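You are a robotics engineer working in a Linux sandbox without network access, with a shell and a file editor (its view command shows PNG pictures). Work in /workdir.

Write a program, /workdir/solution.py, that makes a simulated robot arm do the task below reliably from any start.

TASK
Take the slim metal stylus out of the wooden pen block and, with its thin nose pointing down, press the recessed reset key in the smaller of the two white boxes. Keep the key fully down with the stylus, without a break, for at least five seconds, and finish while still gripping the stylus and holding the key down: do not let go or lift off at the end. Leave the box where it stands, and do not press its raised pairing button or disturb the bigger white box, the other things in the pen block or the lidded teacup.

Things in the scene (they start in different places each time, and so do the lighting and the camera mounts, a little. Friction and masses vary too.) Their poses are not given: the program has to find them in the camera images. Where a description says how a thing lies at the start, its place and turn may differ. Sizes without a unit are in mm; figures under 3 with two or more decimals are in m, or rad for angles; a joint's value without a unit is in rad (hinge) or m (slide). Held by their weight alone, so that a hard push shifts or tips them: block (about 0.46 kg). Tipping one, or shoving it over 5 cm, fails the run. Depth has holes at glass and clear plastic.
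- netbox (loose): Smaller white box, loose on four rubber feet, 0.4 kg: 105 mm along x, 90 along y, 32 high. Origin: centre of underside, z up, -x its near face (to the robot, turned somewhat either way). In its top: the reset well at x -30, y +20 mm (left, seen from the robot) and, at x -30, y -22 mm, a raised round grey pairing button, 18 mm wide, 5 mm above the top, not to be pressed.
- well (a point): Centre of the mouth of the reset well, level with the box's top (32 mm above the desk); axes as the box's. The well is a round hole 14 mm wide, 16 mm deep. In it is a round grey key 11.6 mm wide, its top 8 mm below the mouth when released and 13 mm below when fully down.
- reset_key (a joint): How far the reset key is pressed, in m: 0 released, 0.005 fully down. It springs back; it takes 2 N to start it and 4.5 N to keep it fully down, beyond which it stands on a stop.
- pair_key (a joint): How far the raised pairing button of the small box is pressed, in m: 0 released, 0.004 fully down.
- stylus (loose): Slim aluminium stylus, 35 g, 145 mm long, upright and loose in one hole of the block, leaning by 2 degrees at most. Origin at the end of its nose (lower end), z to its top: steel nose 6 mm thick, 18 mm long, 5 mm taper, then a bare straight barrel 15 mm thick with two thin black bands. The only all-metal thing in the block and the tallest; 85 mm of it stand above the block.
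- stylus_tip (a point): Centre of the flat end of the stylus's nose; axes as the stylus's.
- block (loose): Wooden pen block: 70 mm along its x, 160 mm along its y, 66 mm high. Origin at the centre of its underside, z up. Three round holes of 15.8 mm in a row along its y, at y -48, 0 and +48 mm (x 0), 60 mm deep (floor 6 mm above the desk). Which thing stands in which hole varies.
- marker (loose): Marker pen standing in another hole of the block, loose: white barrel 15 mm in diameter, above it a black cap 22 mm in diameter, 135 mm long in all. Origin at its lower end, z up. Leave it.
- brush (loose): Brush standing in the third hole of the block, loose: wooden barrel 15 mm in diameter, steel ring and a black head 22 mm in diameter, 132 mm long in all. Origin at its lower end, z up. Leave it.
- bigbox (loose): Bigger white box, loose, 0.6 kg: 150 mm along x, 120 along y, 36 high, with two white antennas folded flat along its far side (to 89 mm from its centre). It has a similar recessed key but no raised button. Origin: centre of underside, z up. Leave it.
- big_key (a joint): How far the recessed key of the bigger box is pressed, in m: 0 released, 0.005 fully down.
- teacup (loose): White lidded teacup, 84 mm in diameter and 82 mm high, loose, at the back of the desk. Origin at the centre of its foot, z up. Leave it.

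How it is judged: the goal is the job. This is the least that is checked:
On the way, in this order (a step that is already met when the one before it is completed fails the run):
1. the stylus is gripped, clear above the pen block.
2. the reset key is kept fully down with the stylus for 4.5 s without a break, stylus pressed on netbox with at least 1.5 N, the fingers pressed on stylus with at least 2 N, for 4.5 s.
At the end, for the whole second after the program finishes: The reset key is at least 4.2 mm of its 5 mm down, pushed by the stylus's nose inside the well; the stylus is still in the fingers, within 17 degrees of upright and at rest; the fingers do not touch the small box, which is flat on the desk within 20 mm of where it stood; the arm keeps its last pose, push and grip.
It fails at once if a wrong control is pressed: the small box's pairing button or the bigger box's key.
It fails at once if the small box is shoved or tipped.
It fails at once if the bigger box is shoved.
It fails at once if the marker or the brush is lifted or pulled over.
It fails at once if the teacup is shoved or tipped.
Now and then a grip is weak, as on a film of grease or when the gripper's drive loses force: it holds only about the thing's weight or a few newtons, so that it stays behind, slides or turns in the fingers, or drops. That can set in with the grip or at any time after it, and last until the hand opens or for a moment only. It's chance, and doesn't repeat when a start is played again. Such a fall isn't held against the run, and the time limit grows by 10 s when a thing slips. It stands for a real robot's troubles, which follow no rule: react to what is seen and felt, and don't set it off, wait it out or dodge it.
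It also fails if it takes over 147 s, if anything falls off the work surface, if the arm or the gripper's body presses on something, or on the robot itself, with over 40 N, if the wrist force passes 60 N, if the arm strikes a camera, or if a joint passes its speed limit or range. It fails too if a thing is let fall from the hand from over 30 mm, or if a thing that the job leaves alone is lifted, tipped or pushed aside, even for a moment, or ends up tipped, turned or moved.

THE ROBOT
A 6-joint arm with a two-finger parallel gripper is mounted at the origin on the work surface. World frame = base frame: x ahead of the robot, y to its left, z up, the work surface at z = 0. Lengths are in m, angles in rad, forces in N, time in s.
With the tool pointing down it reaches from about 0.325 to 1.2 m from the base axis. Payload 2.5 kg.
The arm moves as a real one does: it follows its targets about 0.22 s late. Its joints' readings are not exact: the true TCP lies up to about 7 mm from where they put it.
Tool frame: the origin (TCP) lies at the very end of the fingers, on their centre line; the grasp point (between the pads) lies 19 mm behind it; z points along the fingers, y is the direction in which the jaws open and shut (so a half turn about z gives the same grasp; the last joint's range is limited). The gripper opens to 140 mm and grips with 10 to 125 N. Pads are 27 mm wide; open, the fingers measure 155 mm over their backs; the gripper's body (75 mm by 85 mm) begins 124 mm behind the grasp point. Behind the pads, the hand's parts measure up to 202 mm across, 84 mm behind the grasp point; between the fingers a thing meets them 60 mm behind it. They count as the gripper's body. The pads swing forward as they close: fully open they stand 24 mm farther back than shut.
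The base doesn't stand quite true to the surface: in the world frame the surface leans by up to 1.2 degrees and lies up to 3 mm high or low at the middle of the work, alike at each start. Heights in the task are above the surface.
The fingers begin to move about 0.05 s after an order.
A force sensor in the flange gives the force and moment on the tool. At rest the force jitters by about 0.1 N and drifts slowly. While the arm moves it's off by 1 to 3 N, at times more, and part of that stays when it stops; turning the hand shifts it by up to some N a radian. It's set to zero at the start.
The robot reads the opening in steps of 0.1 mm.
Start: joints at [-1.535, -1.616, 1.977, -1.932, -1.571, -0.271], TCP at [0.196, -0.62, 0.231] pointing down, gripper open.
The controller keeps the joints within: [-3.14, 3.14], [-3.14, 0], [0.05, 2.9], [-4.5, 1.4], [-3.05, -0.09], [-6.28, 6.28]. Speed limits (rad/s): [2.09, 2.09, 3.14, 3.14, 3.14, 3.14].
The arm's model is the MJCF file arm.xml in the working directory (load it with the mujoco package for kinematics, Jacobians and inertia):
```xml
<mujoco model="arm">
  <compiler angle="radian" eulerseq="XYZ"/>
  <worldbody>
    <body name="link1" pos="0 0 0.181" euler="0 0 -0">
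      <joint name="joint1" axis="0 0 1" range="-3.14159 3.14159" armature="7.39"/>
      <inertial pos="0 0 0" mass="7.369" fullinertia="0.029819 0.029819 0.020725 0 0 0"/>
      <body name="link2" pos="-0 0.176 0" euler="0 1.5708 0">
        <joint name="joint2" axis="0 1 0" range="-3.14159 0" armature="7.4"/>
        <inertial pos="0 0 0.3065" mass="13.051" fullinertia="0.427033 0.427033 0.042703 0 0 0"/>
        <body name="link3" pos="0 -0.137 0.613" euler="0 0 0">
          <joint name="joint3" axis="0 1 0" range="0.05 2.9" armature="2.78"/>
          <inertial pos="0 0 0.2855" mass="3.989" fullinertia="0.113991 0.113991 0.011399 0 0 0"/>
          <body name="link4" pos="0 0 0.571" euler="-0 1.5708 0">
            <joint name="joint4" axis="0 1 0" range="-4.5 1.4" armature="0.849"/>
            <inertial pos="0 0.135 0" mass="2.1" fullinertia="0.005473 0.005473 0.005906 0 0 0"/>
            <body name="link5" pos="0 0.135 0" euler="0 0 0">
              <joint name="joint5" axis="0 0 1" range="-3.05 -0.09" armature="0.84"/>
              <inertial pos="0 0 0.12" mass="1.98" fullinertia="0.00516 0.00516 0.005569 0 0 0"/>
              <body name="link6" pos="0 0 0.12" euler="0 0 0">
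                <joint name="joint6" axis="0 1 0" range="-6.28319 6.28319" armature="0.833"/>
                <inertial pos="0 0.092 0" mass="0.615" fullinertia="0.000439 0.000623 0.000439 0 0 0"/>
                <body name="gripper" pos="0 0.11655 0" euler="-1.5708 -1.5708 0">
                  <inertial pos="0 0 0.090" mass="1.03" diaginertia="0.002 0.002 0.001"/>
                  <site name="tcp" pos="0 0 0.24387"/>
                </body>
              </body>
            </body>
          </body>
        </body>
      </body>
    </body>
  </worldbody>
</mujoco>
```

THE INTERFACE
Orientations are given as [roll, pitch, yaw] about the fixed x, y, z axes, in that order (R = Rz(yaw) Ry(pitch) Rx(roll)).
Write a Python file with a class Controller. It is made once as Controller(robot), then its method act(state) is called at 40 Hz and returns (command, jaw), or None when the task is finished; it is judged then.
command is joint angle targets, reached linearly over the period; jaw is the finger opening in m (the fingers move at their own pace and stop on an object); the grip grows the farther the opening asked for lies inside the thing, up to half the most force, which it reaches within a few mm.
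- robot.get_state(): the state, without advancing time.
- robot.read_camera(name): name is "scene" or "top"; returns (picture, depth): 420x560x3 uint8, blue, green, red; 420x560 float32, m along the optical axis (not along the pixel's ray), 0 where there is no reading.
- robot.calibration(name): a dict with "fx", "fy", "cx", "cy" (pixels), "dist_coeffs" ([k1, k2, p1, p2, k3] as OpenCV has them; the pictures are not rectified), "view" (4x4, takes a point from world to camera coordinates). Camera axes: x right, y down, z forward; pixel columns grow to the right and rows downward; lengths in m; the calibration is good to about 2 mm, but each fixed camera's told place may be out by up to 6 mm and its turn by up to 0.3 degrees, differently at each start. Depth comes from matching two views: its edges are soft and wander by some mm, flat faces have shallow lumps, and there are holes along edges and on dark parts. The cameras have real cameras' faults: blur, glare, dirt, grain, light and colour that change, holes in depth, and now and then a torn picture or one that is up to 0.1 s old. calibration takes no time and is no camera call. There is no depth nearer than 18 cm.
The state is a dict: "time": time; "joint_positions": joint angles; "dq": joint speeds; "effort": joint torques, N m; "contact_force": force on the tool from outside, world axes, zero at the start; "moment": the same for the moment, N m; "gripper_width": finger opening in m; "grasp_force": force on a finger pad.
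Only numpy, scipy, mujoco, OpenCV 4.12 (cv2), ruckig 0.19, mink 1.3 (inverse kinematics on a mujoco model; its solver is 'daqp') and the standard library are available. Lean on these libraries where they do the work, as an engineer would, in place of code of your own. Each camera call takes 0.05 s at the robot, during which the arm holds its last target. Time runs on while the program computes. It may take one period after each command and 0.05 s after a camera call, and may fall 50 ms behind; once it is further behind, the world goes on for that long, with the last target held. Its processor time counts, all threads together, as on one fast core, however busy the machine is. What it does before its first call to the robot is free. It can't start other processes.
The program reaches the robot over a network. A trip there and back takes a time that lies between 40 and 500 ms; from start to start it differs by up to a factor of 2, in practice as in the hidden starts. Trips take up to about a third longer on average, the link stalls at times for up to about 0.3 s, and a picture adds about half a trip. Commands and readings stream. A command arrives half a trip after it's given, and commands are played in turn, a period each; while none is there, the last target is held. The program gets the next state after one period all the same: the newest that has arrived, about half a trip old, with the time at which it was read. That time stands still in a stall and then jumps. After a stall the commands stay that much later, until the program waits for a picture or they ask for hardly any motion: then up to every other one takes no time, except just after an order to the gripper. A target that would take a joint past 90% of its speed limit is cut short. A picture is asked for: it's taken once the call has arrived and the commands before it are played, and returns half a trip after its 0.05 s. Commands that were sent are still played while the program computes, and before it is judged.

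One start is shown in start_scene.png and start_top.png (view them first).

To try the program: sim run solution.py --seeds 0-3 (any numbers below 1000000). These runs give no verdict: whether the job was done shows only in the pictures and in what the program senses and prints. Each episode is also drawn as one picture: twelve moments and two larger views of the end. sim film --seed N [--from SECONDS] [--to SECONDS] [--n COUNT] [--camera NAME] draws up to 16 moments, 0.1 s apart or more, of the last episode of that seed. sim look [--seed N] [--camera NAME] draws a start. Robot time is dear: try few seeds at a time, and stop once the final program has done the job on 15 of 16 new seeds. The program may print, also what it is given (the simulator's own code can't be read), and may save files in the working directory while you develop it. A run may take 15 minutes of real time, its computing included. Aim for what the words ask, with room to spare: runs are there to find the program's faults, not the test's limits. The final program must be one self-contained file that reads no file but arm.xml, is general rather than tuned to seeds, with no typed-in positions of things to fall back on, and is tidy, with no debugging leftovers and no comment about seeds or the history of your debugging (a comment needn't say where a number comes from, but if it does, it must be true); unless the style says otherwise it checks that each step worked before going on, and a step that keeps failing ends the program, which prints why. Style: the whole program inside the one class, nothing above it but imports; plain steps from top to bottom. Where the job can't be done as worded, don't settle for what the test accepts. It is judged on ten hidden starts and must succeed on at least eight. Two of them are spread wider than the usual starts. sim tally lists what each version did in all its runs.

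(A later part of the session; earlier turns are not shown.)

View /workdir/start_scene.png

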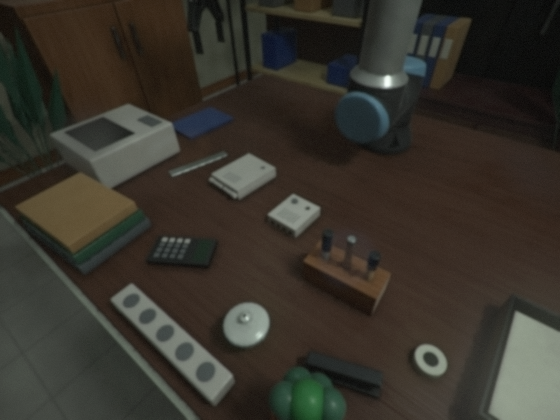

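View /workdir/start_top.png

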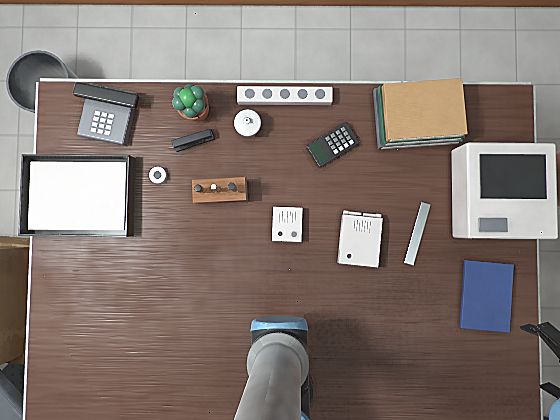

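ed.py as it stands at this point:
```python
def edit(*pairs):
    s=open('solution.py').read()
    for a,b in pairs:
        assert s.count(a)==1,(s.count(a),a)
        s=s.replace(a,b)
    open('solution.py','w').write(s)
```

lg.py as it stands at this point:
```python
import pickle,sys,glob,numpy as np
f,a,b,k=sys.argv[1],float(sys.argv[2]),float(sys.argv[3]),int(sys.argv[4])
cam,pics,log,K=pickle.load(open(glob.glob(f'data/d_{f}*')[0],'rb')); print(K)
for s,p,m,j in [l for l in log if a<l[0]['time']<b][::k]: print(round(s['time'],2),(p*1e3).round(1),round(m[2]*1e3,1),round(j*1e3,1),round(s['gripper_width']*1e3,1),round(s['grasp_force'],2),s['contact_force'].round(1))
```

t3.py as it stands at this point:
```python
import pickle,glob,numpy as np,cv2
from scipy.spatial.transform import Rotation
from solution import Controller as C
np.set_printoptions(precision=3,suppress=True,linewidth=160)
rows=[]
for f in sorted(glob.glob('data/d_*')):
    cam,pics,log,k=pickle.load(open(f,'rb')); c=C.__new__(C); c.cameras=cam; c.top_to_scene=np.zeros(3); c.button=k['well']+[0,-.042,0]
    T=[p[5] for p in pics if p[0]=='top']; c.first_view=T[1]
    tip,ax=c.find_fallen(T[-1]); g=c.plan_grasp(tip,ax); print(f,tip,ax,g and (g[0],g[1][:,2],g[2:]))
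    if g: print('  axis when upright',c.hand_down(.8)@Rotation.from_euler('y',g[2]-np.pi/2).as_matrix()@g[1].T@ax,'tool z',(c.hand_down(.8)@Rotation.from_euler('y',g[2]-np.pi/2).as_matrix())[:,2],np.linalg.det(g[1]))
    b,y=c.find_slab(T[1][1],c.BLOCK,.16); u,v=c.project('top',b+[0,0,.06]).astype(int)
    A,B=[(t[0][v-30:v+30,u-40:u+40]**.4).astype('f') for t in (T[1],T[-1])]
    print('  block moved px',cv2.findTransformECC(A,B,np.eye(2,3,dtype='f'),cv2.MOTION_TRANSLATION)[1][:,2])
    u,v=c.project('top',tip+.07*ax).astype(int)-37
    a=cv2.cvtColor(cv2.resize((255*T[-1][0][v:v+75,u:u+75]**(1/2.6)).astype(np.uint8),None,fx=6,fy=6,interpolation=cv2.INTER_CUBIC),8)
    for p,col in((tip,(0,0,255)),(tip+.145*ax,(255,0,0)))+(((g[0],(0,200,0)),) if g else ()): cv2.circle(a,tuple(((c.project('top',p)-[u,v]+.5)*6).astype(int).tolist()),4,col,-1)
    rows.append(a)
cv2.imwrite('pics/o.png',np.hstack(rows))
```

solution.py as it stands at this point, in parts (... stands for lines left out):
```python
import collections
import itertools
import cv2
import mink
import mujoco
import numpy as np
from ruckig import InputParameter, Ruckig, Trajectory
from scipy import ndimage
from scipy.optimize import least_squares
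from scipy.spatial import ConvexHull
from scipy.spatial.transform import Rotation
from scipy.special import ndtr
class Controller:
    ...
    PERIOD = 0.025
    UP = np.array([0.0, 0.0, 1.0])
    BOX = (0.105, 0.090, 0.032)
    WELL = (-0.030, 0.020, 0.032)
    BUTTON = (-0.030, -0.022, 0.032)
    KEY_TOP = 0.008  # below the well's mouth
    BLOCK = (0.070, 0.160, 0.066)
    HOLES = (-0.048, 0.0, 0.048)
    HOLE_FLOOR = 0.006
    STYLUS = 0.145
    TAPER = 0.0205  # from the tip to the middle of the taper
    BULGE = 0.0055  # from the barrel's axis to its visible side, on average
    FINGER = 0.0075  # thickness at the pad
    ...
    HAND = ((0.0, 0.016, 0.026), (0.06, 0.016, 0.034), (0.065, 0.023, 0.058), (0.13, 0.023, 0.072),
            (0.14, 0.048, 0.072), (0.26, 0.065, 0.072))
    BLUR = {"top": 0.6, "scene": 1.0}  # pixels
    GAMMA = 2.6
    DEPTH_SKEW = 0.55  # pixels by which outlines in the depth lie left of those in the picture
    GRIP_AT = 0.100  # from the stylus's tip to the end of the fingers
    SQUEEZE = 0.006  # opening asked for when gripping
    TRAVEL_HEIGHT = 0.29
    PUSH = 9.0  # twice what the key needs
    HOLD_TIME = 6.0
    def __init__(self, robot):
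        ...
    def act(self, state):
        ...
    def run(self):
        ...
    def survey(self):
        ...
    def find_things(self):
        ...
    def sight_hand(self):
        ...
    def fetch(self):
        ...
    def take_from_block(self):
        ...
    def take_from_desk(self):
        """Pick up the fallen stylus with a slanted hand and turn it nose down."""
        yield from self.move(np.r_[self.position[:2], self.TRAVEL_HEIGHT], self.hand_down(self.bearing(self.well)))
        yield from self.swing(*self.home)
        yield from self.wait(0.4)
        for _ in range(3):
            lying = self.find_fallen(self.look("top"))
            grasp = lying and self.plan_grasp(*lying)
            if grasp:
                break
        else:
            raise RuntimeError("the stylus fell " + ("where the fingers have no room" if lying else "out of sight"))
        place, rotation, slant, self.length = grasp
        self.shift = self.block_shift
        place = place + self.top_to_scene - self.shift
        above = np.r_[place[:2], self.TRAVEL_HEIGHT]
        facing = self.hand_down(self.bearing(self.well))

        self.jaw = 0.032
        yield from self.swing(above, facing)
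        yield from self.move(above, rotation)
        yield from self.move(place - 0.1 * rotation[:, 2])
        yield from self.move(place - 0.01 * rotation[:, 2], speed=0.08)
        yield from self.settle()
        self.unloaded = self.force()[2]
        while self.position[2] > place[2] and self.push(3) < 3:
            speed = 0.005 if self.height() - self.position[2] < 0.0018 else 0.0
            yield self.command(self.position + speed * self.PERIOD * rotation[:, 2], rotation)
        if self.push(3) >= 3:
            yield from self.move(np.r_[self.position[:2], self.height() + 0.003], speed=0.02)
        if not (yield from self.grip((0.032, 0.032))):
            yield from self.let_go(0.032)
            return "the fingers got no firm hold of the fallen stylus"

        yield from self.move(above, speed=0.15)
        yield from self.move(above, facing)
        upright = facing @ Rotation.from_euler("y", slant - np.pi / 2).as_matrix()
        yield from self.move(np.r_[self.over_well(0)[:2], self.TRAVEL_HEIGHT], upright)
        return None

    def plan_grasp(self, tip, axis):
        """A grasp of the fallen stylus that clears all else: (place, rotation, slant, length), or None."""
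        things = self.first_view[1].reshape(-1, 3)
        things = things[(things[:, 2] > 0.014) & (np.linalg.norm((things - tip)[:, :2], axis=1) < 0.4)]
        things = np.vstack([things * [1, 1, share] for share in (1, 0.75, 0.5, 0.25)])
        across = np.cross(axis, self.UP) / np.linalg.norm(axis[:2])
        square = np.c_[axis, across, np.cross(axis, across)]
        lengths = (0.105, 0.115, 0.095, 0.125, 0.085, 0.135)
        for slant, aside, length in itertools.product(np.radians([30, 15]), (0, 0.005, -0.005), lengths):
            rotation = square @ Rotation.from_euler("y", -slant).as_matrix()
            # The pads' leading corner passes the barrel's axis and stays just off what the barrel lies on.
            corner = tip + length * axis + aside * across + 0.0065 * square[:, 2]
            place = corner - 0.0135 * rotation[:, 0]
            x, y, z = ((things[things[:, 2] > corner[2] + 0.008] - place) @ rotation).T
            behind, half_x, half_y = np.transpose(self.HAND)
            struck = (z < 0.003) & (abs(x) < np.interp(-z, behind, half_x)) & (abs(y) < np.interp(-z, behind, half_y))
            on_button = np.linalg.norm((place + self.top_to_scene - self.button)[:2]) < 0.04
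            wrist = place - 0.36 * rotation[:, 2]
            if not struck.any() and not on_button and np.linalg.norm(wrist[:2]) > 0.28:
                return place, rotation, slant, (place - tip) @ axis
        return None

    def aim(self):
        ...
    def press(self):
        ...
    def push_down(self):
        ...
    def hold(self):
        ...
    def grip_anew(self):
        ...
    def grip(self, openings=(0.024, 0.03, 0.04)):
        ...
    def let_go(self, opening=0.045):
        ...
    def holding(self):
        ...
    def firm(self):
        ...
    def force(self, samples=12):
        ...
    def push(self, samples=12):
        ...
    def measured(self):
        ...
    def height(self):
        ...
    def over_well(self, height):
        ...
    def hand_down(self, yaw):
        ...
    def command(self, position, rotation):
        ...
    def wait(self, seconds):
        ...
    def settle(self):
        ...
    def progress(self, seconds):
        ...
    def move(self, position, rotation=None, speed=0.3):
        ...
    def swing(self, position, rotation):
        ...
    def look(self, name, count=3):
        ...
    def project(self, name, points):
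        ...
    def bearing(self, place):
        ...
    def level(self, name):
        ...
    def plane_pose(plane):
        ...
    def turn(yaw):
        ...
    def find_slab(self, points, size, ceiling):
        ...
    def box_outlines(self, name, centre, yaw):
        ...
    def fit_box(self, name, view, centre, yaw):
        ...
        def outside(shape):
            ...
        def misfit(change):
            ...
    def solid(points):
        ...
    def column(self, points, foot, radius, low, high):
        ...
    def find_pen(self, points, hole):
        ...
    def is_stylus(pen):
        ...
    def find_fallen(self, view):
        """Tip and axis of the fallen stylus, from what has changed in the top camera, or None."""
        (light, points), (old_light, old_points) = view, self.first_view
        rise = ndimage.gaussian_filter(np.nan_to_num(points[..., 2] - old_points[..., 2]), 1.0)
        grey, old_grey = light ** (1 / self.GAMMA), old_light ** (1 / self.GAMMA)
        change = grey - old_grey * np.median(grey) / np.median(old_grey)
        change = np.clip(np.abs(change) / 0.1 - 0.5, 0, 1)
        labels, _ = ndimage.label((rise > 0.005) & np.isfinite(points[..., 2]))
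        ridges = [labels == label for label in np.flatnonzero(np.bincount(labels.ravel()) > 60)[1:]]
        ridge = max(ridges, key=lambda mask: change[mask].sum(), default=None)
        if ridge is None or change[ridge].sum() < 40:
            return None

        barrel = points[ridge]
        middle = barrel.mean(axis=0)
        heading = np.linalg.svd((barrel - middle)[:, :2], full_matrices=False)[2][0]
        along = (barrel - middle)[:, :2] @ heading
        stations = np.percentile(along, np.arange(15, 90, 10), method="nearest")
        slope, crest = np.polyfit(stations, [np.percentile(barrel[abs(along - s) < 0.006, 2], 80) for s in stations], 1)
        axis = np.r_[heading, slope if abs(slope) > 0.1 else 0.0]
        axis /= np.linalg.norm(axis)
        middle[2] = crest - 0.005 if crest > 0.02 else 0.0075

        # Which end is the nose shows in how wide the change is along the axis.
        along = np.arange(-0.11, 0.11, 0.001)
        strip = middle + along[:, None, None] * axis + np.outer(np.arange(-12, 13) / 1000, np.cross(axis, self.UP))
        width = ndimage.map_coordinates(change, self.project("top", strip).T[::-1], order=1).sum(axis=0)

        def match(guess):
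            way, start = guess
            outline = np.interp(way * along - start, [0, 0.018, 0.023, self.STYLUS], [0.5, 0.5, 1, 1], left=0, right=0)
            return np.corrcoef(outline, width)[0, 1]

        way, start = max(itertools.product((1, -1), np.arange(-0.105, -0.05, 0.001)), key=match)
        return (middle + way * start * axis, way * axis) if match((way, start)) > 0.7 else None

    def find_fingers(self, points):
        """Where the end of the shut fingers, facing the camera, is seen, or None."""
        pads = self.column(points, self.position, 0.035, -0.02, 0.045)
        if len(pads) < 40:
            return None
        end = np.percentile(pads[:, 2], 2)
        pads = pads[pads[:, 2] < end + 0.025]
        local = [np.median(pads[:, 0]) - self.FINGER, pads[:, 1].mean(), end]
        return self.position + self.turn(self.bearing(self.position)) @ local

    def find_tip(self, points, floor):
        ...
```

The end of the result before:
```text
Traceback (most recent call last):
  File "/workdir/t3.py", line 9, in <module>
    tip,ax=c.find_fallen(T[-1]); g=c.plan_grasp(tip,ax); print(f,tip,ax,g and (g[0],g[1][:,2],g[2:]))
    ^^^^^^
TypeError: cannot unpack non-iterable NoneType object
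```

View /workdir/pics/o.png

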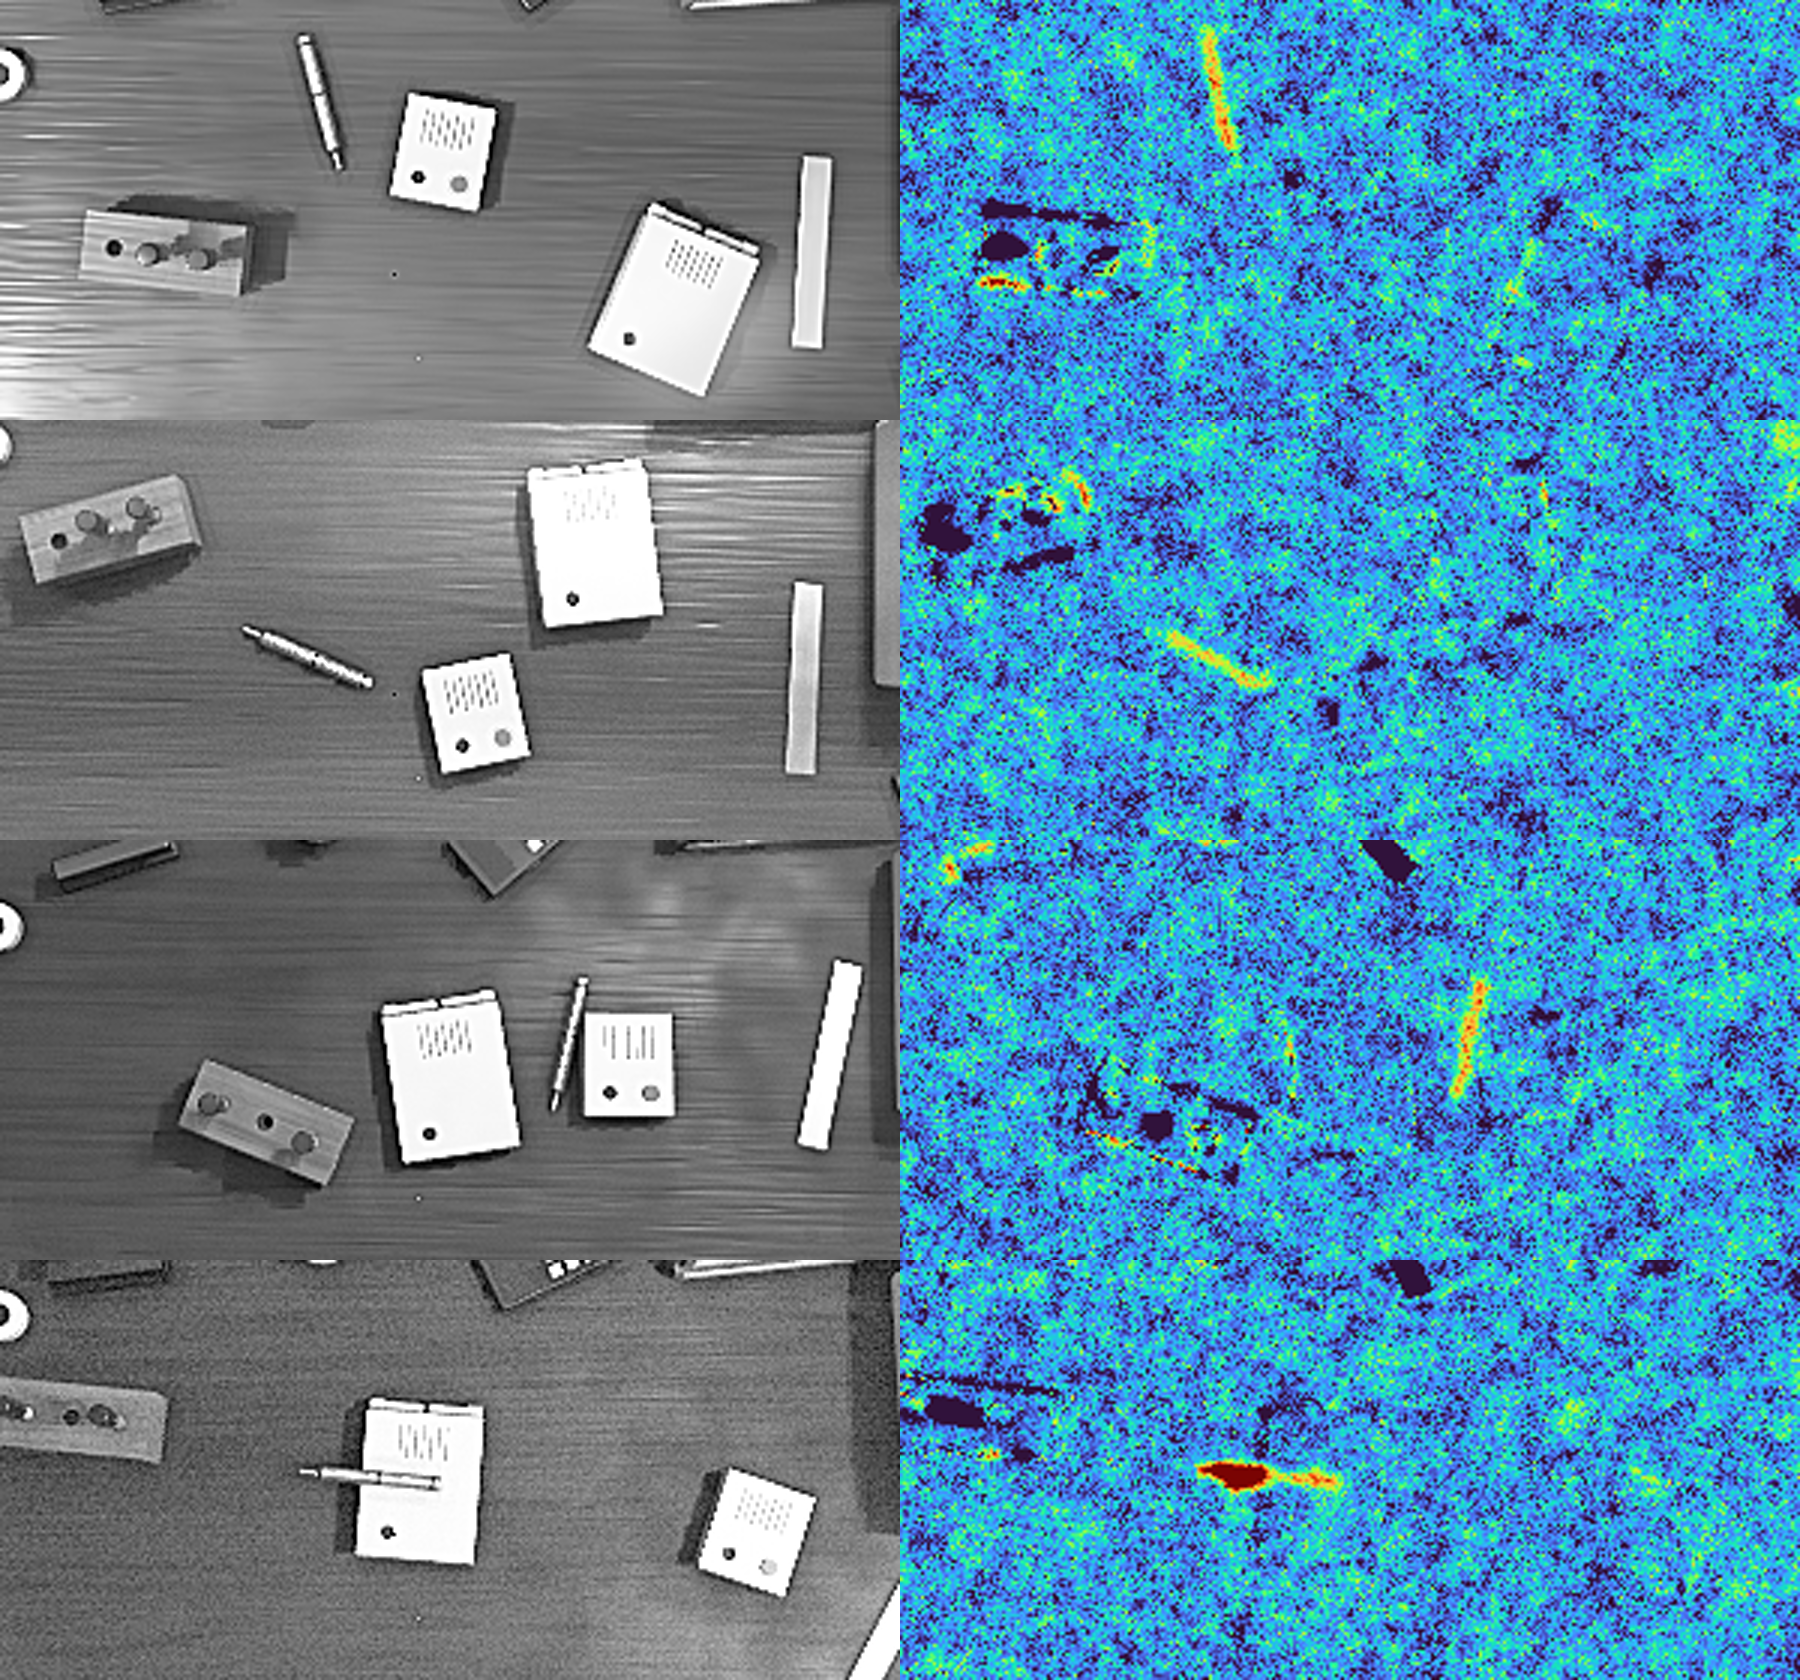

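```bash
cd /workdir; python - <<'E'
from ed import edit
edit(('''        labels, _ = ndimage.label((rise > 0.005) & np.isfinite(points[..., 2]))
''','''        reach = np.hypot(points[..., 0], points[..., 1])
        on_desk = (points[..., 2] > 0) & (points[..., 2] < 0.16) & (old_points[..., 2] > -0.01)
        labels, _ = ndimage.label((rise > 0.005) & on_desk & (reach > 0.3) & (reach < 0.95))
'''))
E
rm -f pics/o.png; python t3.py
```

```text
data/d_11906_374.pkl [0.574 0.07  0.007] [ 0.977  0.215 -0.   ] (array([0.665, 0.09 , 0.008]), array([-0.488, -0.107, -0.866]), (np.float64(0.5235987755982988), np.float64(0.0933086567280401)))
  axis when upright [ 0.621 -0.603 -0.5  ] tool z [-0.621  0.603 -0.5  ] 1.000000106105748
  block moved px [0.059 0.436]
data/d_305263_364.pkl [0.528 0.132 0.007] [-0.443 -0.896  0.   ] (array([0.486, 0.049, 0.008]), array([ 0.222,  0.448, -0.866]), (np.float64(0.5235987755982988), np.float64(0.09330865415070644)))
  axis when upright [ 0.621 -0.603 -0.5  ] tool z [-0.621  0.603 -0.5  ] 1.0000000850871338
  block moved px [ 0.029 -0.094]
data/d_49060_414.pkl [ 0.477 -0.169  0.007] [ 0.98  -0.198 -0.   ] (array([ 0.598, -0.193,  0.008]), array([-0.49 ,  0.099, -0.866]), (np.float64(0.5235987755982988), np.float64(0.12330867541405181)))
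  axis when upright [ 0.621 -0.603 -0.5  ] tool z [-0.621  0.603 -0.5  ] 1.000000157839089
  block moved px [-0.212  0.152]
data/d_88711_369.pkl [ 0.542 -0.051  0.047] [ 0.109  0.988 -0.107] (array([0.552, 0.042, 0.037]), array([-0.065, -0.586, -0.808]), (np.float64(0.5235987755982988), np.float64(0.09330865704891006)))
  axis when upright [ 0.621 -0.603 -0.5  ] tool z [-0.621  0.603 -0.5  ] 0.9999999999999998
  block moved px [-0.095 -0.041]
```

```bash
cd /workdir; python - <<'E'
from ed import edit
edit(("square = np.c_[axis, across, np.cross(axis, across)]","square = np.c_[-axis, -across, np.cross(axis, across)]"),
('Rotation.from_euler("y", -slant)','Rotation.from_euler("y", slant)'),
("corner - 0.0135 * rotation[:, 0]","corner + 0.0135 * rotation[:, 0]"),
("(0.105, 0.115, 0.095, 0.125, 0.085, 0.135)","(0.115, 0.105, 0.125, 0.095, 0.135)"),
("abs(slope) > 0.1 else","abs(slope) > 0.16 else"),
("place - 0.01 * rotation[:, 2]","place - 0.012 * rotation[:, 2]"))
E
python t3.py
```

View /workdir/pics/o.png

```text
data/d_11906_374.pkl [0.574 0.07  0.007] [ 0.977  0.215 -0.   ] (array([0.675, 0.092, 0.008]), array([-0.488, -0.107, -0.866]), (np.float64(0.5235987755982988), np.float64(0.10330866717074395)))
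  axis when upright [0. 0. 1.] tool z [-0.621  0.603 -0.5  ] 1.000000106105748
  block moved px [0.059 0.436]
data/d_305263_364.pkl [0.528 0.132 0.007] [-0.443 -0.896  0.   ] (array([0.482, 0.04 , 0.008]), array([ 0.222,  0.448, -0.866]), (np.float64(0.5235987755982988), np.float64(0.1033086655142117)))
  axis when upright [-0. -0.  1.] tool z [-0.621  0.603 -0.5  ] 1.0000000850871338
  block moved px [ 0.029 -0.094]
data/d_49060_414.pkl [ 0.477 -0.169  0.007] [ 0.98  -0.198 -0.   ] (array([ 0.598, -0.193,  0.008]), array([-0.49 ,  0.099, -0.866]), (np.float64(0.5235987755982988), np.float64(0.12330867541405181)))
  axis when upright [-0.  0.  1.] tool z [-0.621  0.603 -0.5  ] 1.000000157839089
  block moved px [-0.212  0.152]
data/d_88711_369.pkl [ 0.542 -0.052  0.038] [0.11  0.994 0.   ] (array([0.553, 0.051, 0.039]), array([-0.055, -0.497, -0.866]), (np.float64(0.5235987755982988), np.float64(0.1033086635988489)))
  axis when upright [-0.  0.  1.] tool z [-0.621  0.603 -0.5  ] 1.000000144482625
  block moved px [-0.095 -0.041]
```

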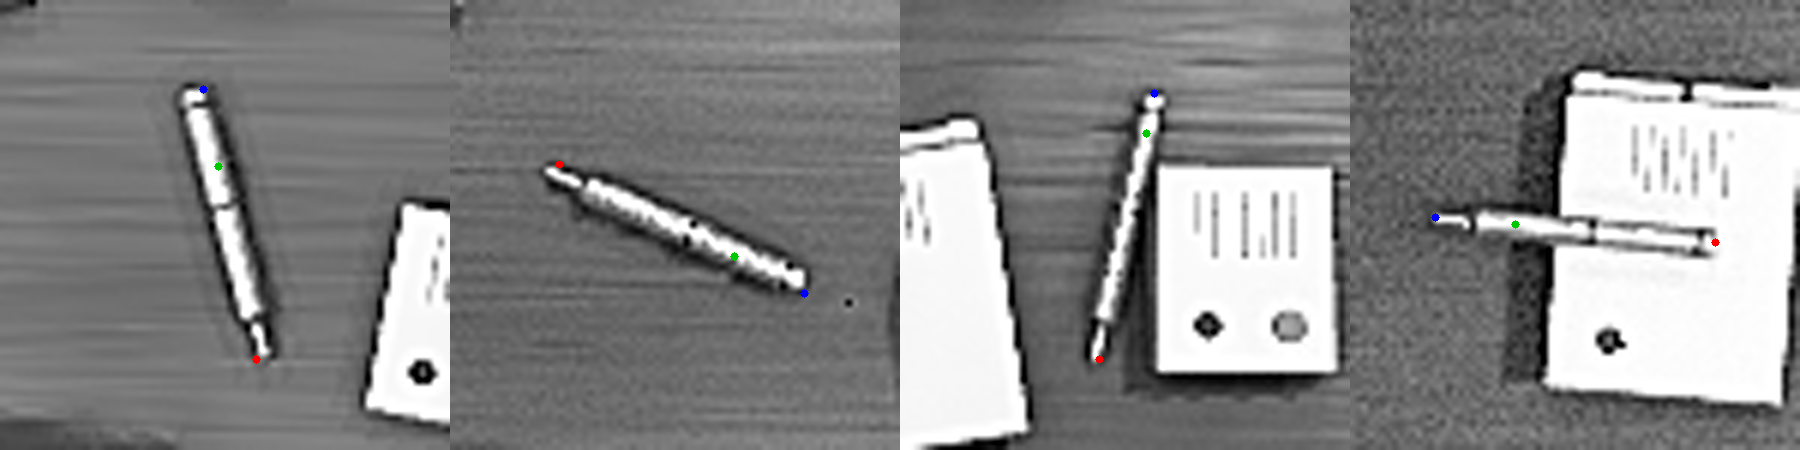

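```bash
cd /workdir; python - <<'E'
from ed import edit
s=open('solution.py').read()
old=s[s.index("        middle[2] = crest"):s.index("    def find_fingers")]
edit((old,'''        support = np.percentile(old_points[ridge][:, 2], 85) if crest > 0.02 else 0.0
        middle[2] = crest - 0.002 if axis[2] else support + 0.0075

        # The picture's change along the axis gives the two ends; the narrower one is the nose.
        along, aside = np.arange(-110, 111) / 1000, np.arange(-15, 16) / 1000
        strip = middle + along[:, None, None] * axis + np.outer(aside, [-heading[1], heading[0], 0])
        strip = ndimage.map_coordinates(change, self.project("top", strip).T[::-1], order=1).T ** 2
        span = round(self.STYLUS * 1000)
        covered = np.convolve(np.minimum(strip.sum(axis=1) / 6, 1), np.ones(span) / span, "valid")
        if covered.max() < 0.6:
            return None
        first, last = covered.argmax(), covered.argmax() + span - 1
        ends = strip[first + 2:first + 15], strip[last - 14:last - 1]
        spreads = [np.cov(aside, aweights=end.sum(axis=0) + 1e-3) for end in ends]
        return (middle + along[first] * axis, axis) if spreads[0] < spreads[1] else (middle + along[last] * axis, -axis)

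'''))
E
sed 's/^        return (middle + along\[first\]/        print("  spreads",np.sqrt(spreads)*1e3,covered.max())\n&/' solution.py > sol_dbg.py; sed 's/from solution/from sol_dbg/' t3.py | python - | grep -v -e upright -e moved
cat solution.py suffix.py drop.py > dev.py; mkdir -p old; mv data/d_* old/; sim run dev.py --seeds 14-17 | grep -v -e fingers
```

```text
  spreads [6.532 5.34 ] 1.0
data/d_11906_374.pkl [0.578 0.071 0.007] [ 0.977  0.215 -0.   ] (array([0.679, 0.093, 0.008]), array([-0.488, -0.107, -0.866]), (np.float64(0.5235987755982988), np.float64(0.10330866717074395)))
  spreads [7.08  8.765] 1.0
data/d_305263_364.pkl [0.531 0.14  0.007] [-0.443 -0.896  0.   ] (array([0.486, 0.048, 0.008]), array([ 0.222,  0.448, -0.866]), (np.float64(0.5235987755982988), np.float64(0.1033086655142117)))
  spreads [6.366 5.456] 1.0
data/d_49060_414.pkl [ 0.48  -0.17   0.007] [ 0.98  -0.198 -0.   ] (array([ 0.601, -0.194,  0.008]), array([-0.49 ,  0.099, -0.866]), (np.float64(0.5235987755982988), np.float64(0.12330867541405176)))
  spreads [5.067 6.194] 0.9970851778984069
data/d_88711_369.pkl [ 0.542 -0.051  0.044] [0.11  0.994 0.   ] (array([0.553, 0.052, 0.044]), array([-0.055, -0.497, -0.866]), (np.float64(0.5235987755982988), np.float64(0.1033086635988489)))
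seed 14: ran (88.58 s, 0.71 s of it while the program computed)
  peaks (forces smoothed over 0.04 s; joint_speed as a share of its limit): {'wrist_N': 16.23, 'joint_speed': 0.4}
  printed:
    20.2  GF 25.6 0.014
    21.4  grip True [-0.1  0.3 -1.7] peak side 0.6
    24.3  tip [ 1.1  0.2 -0.5] -0.007
    26.8 DROP 1
    27.3  GF 0.0 0.0156
    29.3  tip None None
    36.6  fallen [0.5283 0.1384 0.0075] [-0.4556 -0.8902  0.    ] (array([0.4813, 0.0464, 0.0077]), np.float64(0.5235987755982988), np.float64(0.1033086570489101))
    53.8  GF 26.2 0.0127
    54.9  grip True [ 2.7 -1.  -5.5] peak side 1.3
    63.1  tip [2.4 0.6 7.8] -0.067
    65.5  tip [4.1 1.3 4.8] -0.054
    79.8  felt key depth 17.5 push 7.4
    86.9 The reset key has been down for 6 s and is still held.
    86.9 data/d_305263_868.pkl push 8.8 gf 61
seed 15: ran (98.71 s, 0.62 s of it while the program computed)
  peaks (forces smoothed over 0.04 s; joint_speed as a share of its limit): {'wrist_N': 20.86, 'joint_speed': 0.49}
  printed:
    24.2  GF 25.5 0.014
    25.3  grip True [-0.1  0.4 -1.9] peak side 1.8
    28.1  tip [ 1.   0.9 -1.5] -0.04
    30.7 DROP 1
    31.5  GF 0.0 0.0156
    33.1  tip None None
    41.5  fallen [ 0.53   -0.1353  0.0075] [ 0.681  -0.7323 -0.    ] (array([ 0.6072, -0.2183,  0.0077]), np.float64(0.5235987755982988), np.float64(0.11330865704891004))
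    61.4  GF 28.2 0.0123
    62.4  grip True [-5.9  1.5 14.4] peak side 2.3
    71.4  tip [ 2.8  5.  -8.2] -0.06
    74.3  tip [1.  4.8 9. ] -0.068
    89.8  felt key depth 12.4 push 7.1
    96.7 The reset key has been down for 6 s and is still held.
    96.7 data/d_49060_967.pkl push 9.0 gf 62
seed 16: ran (104.07 s, 0.65 s of it while the program computed)
  peaks (forces smoothed over 0.04 s; joint_speed as a share of its limit): {'wrist_N': 14.35, 'joint_speed': 0.39}
  printed:
    20.2  GF 28.0 0.0139
    21.5  grip True [ 0.1  0.5 -2.2] peak side 0.8
    22.3  GF 10.5 0.0145
    24.3  tip [0.8 1.2 9.5] 0.001
    29.6 Trying again: the stylus slipped on its way out of the block.
    38.0  GF 28.0 0.0139
    39.2  grip True [ 0.4 -0.4 -0.9] peak side 1.5
    42.0  tip [ 0.5 -0.1 -2.5] 0.0
    44.6 DROP 1
    45.5  GF 0.0 0.0156
    47.8  tip None None
    54.8  fallen [0.6098 0.1707 0.0075] [-0.2851 -0.9585 -0.    ] (array([0.5804, 0.0717, 0.0077]), np.float64(0.5235987755982988), np.float64(0.10330865704891011))
    71.9  GF 25.6 0.0128
    73.0  grip True [ 1.8  0.4 -6.5] peak side 1.5
    81.5  tip [-3.4 -0.1 -2.2] -0.046
    83.8  tip [-4.5  0.1 -5.2] -0.047
    95.3  felt key depth 8.1 push 7.1
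    102.4 The reset key has been down for 6 s and is still held.
    102.4 data/d_88711_1023.pkl push 9.0 gf 62
seed 17: ran (90.57 s, 0.68 s of it while the program computed)
  peaks (forces smoothed over 0.04 s; joint_speed as a share of its limit): {'wrist_N': 15.37, 'joint_speed': 0.41}
  printed:
    20.9  GF 26.2 0.0139
    22.0  grip True [-0.  -0.3 -1.5] peak side 1.1
    24.8  tip [-0.4 -0.1 -1.5] 0.006
    28.9 DROP 2
    29.5  GF 0.0 0.0164
    29.5  tip None None
    37.4  fallen [0.5939 0.0953 0.0075] [ 0.9959 -0.0906 -0.    ] (array([0.6968, 0.0859, 0.0077]), np.float64(0.5235987755982988), np.float64(0.10330865704891012))
    55.4  GF 27.6 0.0127
    56.5  grip True [ 3.9  0.6 -6. ] peak side 0.9
    65.0  tip [3.3 1.4 8.8] -0.029
    67.5  tip [ 4.6  2.9 -6.2] -0.055
    81.8  felt key depth 15.3 push 7.0
    88.7 The reset key has been down for 6 s and is still held.
    88.7 data/d_11906_887.pkl push 9.1 gf 61
seed 14 drawn, picture: /workdir/pics/film_31_14.png
seed 15 drawn, picture: /workdir/pics/film_31_15.png
seed 16 drawn, picture: /workdir/pics/film_31_16.png
seed 17 drawn, picture: /workdir/pics/film_31_17.png
4 run
```

View /workdir/pics/film_31_15.png

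```bash
cd /workdir; python lg.py 49060 54.5 63 10; cat > t4.py <<'E'
import pickle,glob,numpy as np
from scipy import ndimage as ni
from solution import Controller as C
np.set_printoptions(precision=1,suppress=True,linewidth=200)
for f in sorted(glob.glob('old/d_*'))+sorted(glob.glob('data/d_*')):
    cam,pics,log,k=pickle.load(open(f,'rb')); c=C.__new__(C); c.cameras=cam
    T=[p[5] for p in pics if p[0]=='top']; c.first_view=T[1]
    tip,ax=c.find_fallen(T[-1]); s=np.arange(0,146,3)/1e3
    Q=tip+s[:,None,None]*ax+np.outer(np.arange(-6,7)/1e3,np.cross(ax,c.UP))
    g=ni.map_coordinates(T[-1][0]**(1/2.6),c.project('top',Q).T[::-1],order=1).mean(0)
    print(f,(g*100).astype(int))
E
python t4.py
```

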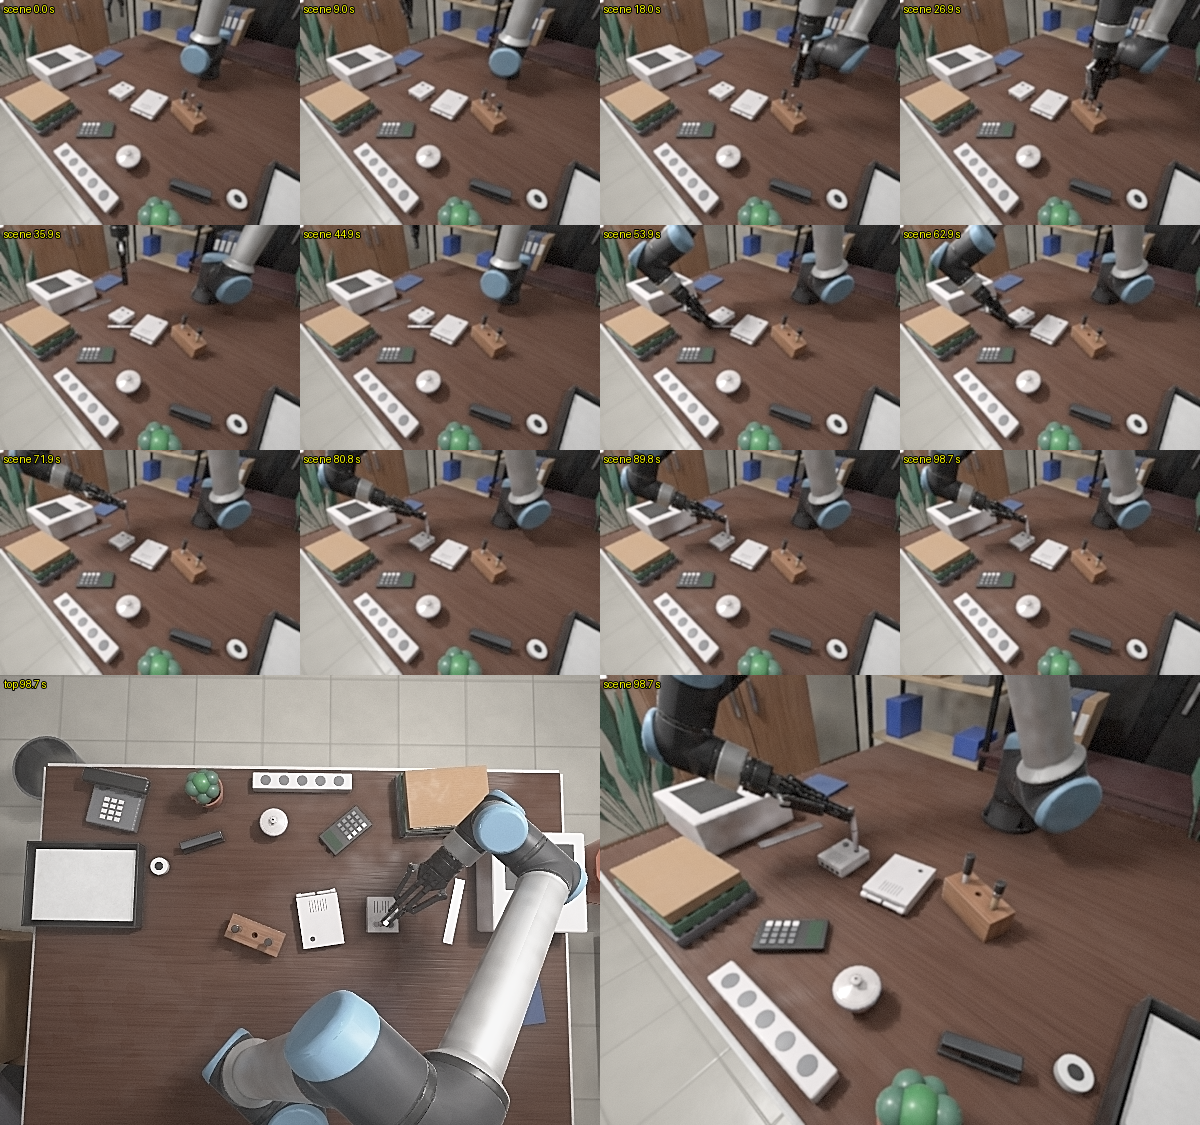

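```text
{'well': array([ 0.49501182, -0.22164158,  0.032     ]), 'hole': array([0.45890044, 0.12837621, 0.        ]), 'block_yaw': np.float64(-0.3141592653589793), 'block_shift': array([-0.00212596, -0.00023517, -0.00401843])}
54.55 [ 612.7 -221.7   20.4] 22.2 32.0 32.0 0.0 [-1.6 -5.9 -0.3]
54.75 [ 612.7 -221.6   20.3] 22.2 32.0 32.0 0.0 [-1.2 -5.6 -0.5]
55.03 [ 612.5 -221.5   19.9] 21.7 32.0 32.0 0.0 [-1.5 -5.6 -0.4]
55.15 [ 612.3 -221.3   19.5] 21.3 32.0 32.0 0.0 [-1.  -5.6 -0.2]
55.34 [ 612.  -221.    18.7] 20.6 32.0 32.0 0.0 [-1.3 -5.8 -0.6]
55.77 [ 611.9 -220.8   18.3] 20.1 32.0 32.0 0.0 [-1.2 -5.6 -0.6]
56.05 [ 611.7 -220.6   17.8] 19.7 32.0 32.0 0.0 [-1.2 -5.7 -0.6]
56.27 [ 611.4 -220.3   17.2] 19.1 32.0 32.0 0.0 [-0.9 -5.3 -0.3]
56.49 [ 611.2 -220.1   16.6] 18.5 32.0 32.0 0.0 [-1.2 -5.5 -0.3]
56.72 [ 611.1 -219.9   16.2] 18.0 32.0 32.0 0.0 [-1.3 -5.5  0. ]
57.0 [ 610.8 -219.6   15.4] 17.4 32.0 32.0 0.0 [-1.4 -5.3 -0.3]
57.26 [ 610.6 -219.4   14.9] 16.8 32.0 32.0 0.0 [-1.6 -5.4  0.2]
57.51 [ 610.4 -219.2   14.5] 16.3 32.0 32.0 0.0 [-1.3 -5.1 -0.1]
57.71 [ 610.2 -219.    14. ] 15.9 32.0 32.0 0.0 [-1.4 -5.3 -0.3]
58.01 [ 610.  -218.7   13.4] 15.2 32.0 32.0 0.24 [-1.  -5.8  0.4]
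58.29 [ 609.8 -218.6   13.1] 14.9 32.0 32.0 2.09 [-0.9 -6.3  3.8]
58.51 [ 609.8 -218.6   14.6] 14.7 32.0 32.0 4.64 [-1.3 -7.3  9.1]
58.75 [ 609.8 -218.6   17.2] 14.4 32.0 32.0 8.47 [-1.4 -7.6 16.2]
58.97 [ 609.8 -218.6   17.9] 14.3 32.0 32.0 10.42 [-1.4 -7.9 20.4]
59.2 [ 609.8 -218.6   17.9] 14.7 32.0 32.0 4.11 [ 0.7 -9.1  7.7]
59.53 [ 609.8 -218.6   17.9] 16.7 30.8 32.0 0.0 [-1.3 -5.5 -0.6]
59.77 [ 609.8 -218.6   17.9] 17.7 26.8 32.0 0.0 [-1.4 -5.6 -0.7]
59.97 [ 609.8 -218.6   17.9] 17.9 22.8 32.0 0.0 [-1.7 -5.4 -0.8]
60.29 [ 609.8 -218.6   17.9] 17.9 18.8 28.7 0.0 [-1.6 -5.  -0.6]
60.55 [ 609.8 -218.6   17.9] 17.9 14.8 24.6 0.0 [-1.6 -5.1 -0.7]
60.74 [ 609.8 -218.6   17.9] 17.9 10.8 22.1 0.0 [-1.8 -5.2 -0.7]
61.01 [ 609.8 -218.6   17.9] 17.9 6.8 18.1 0.0 [-1.7 -5.2 -0.7]
61.25 [ 609.8 -218.6   17.9] 17.9 6.0 14.3 5.61 [-1.5 -5.3  0.1]
61.48 [ 609.8 -218.6   17.9] 18.1 6.0 11.8 35.09 [-1.7 -5.4  2.1]
61.76 [ 609.8 -218.6   17.9] 18.2 6.0 9.8 61.17 [-1.8 -5.3  3.9]
62.03 [ 609.8 -218.6   17.9] 18.2 6.0 9.8 61.17 [-1.7 -5.1  4.1]
62.3 [ 609.8 -218.6   17.9] 18.2 6.0 9.8 61.17 [-1.6 -5.3  4.2]
62.52 [ 609.8 -218.6   18.9] 18.2 6.0 9.8 61.17 [-1.5 -5.7  4.1]
62.74 [ 609.8 -218.5   35. ] 18.2 6.0 9.8 61.17 [-1.5 -5.1  4.2]
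old/d_11906_374.pkl [52 45 47 58 50 30 42 74 78 76 77 79 78 76 77 79 83 80 78 82 84 83 79 82 85 79 42 70 81 80 72 73 75 75 72 69 70 69 67 64 64 65 62 63 36 39 63 53 32]
old/d_305263_364.pkl [41 39 48 51 46 46 51 47 34 46 68 59 64 70 68 71 75 72 72 71 72 71 65 74 78 72 77 80 63 47 74 77 62 66 72 71 71 69 67 74 63 64 67 63 63 62 61 49 55]
old/d_49060_414.pkl [44 49 47 40 34 27 42 68 66 59 59 65 67 64 57 57 66 68 63 50 56 64 66 56 59 55 49 64 57 48 62 67 69 59 59 65 70 69 65 62 68 75 73 67 40 61 78 53 35]
old/d_88711_369.pkl [79 75 42 55 73 72 75 75 76 76 75 78 78 72 68 70 73 76 78 80 60 40 66 74 71 61 68 66 72 76 75 73 76 73 73 73 67 68 70 76 70 29 40 45 45 43 43 46 38]
data/d_11906_887.pkl [46 45 40 42 43 45 60 79 83 82 81 81 79 76 72 70 69 70 71 72 73 74 76 77 78 69 43 60 70 67 65 64 62 62 64 64 68 65 65 63 65 64 62 60 31 41 62 47 36]
data/d_305263_868.pkl [40 47 59 49 57 49 51 37 41 71 70 65 63 67 60 71 67 67 67 69 71 72 78 83 83 79 84 72 42 76 81 80 77 80 74 73 64 70 63 68 69 60 63 60 62 65 49 53 64]
data/d_49060_967.pkl [50 51 49 49 33 30 52 65 65 65 59 59 61 67 63 60 59 64 59 59 58 62 62 70 63 45 51 62 62 66 62 61 63 59 67 71 66 64 60 62 64 66 66 56 47 73 73 59 46]
data/d_88711_1023.pkl [38 41 46 50 42 37 28 24 67 71 71 68 68 68 68 68 66 67 70 70 63 68 70 65 63 63 64 27 62 68 70 68 67 71 74 69 67 68 69 67 62 68 73 63 61 30 27 43 28]
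```

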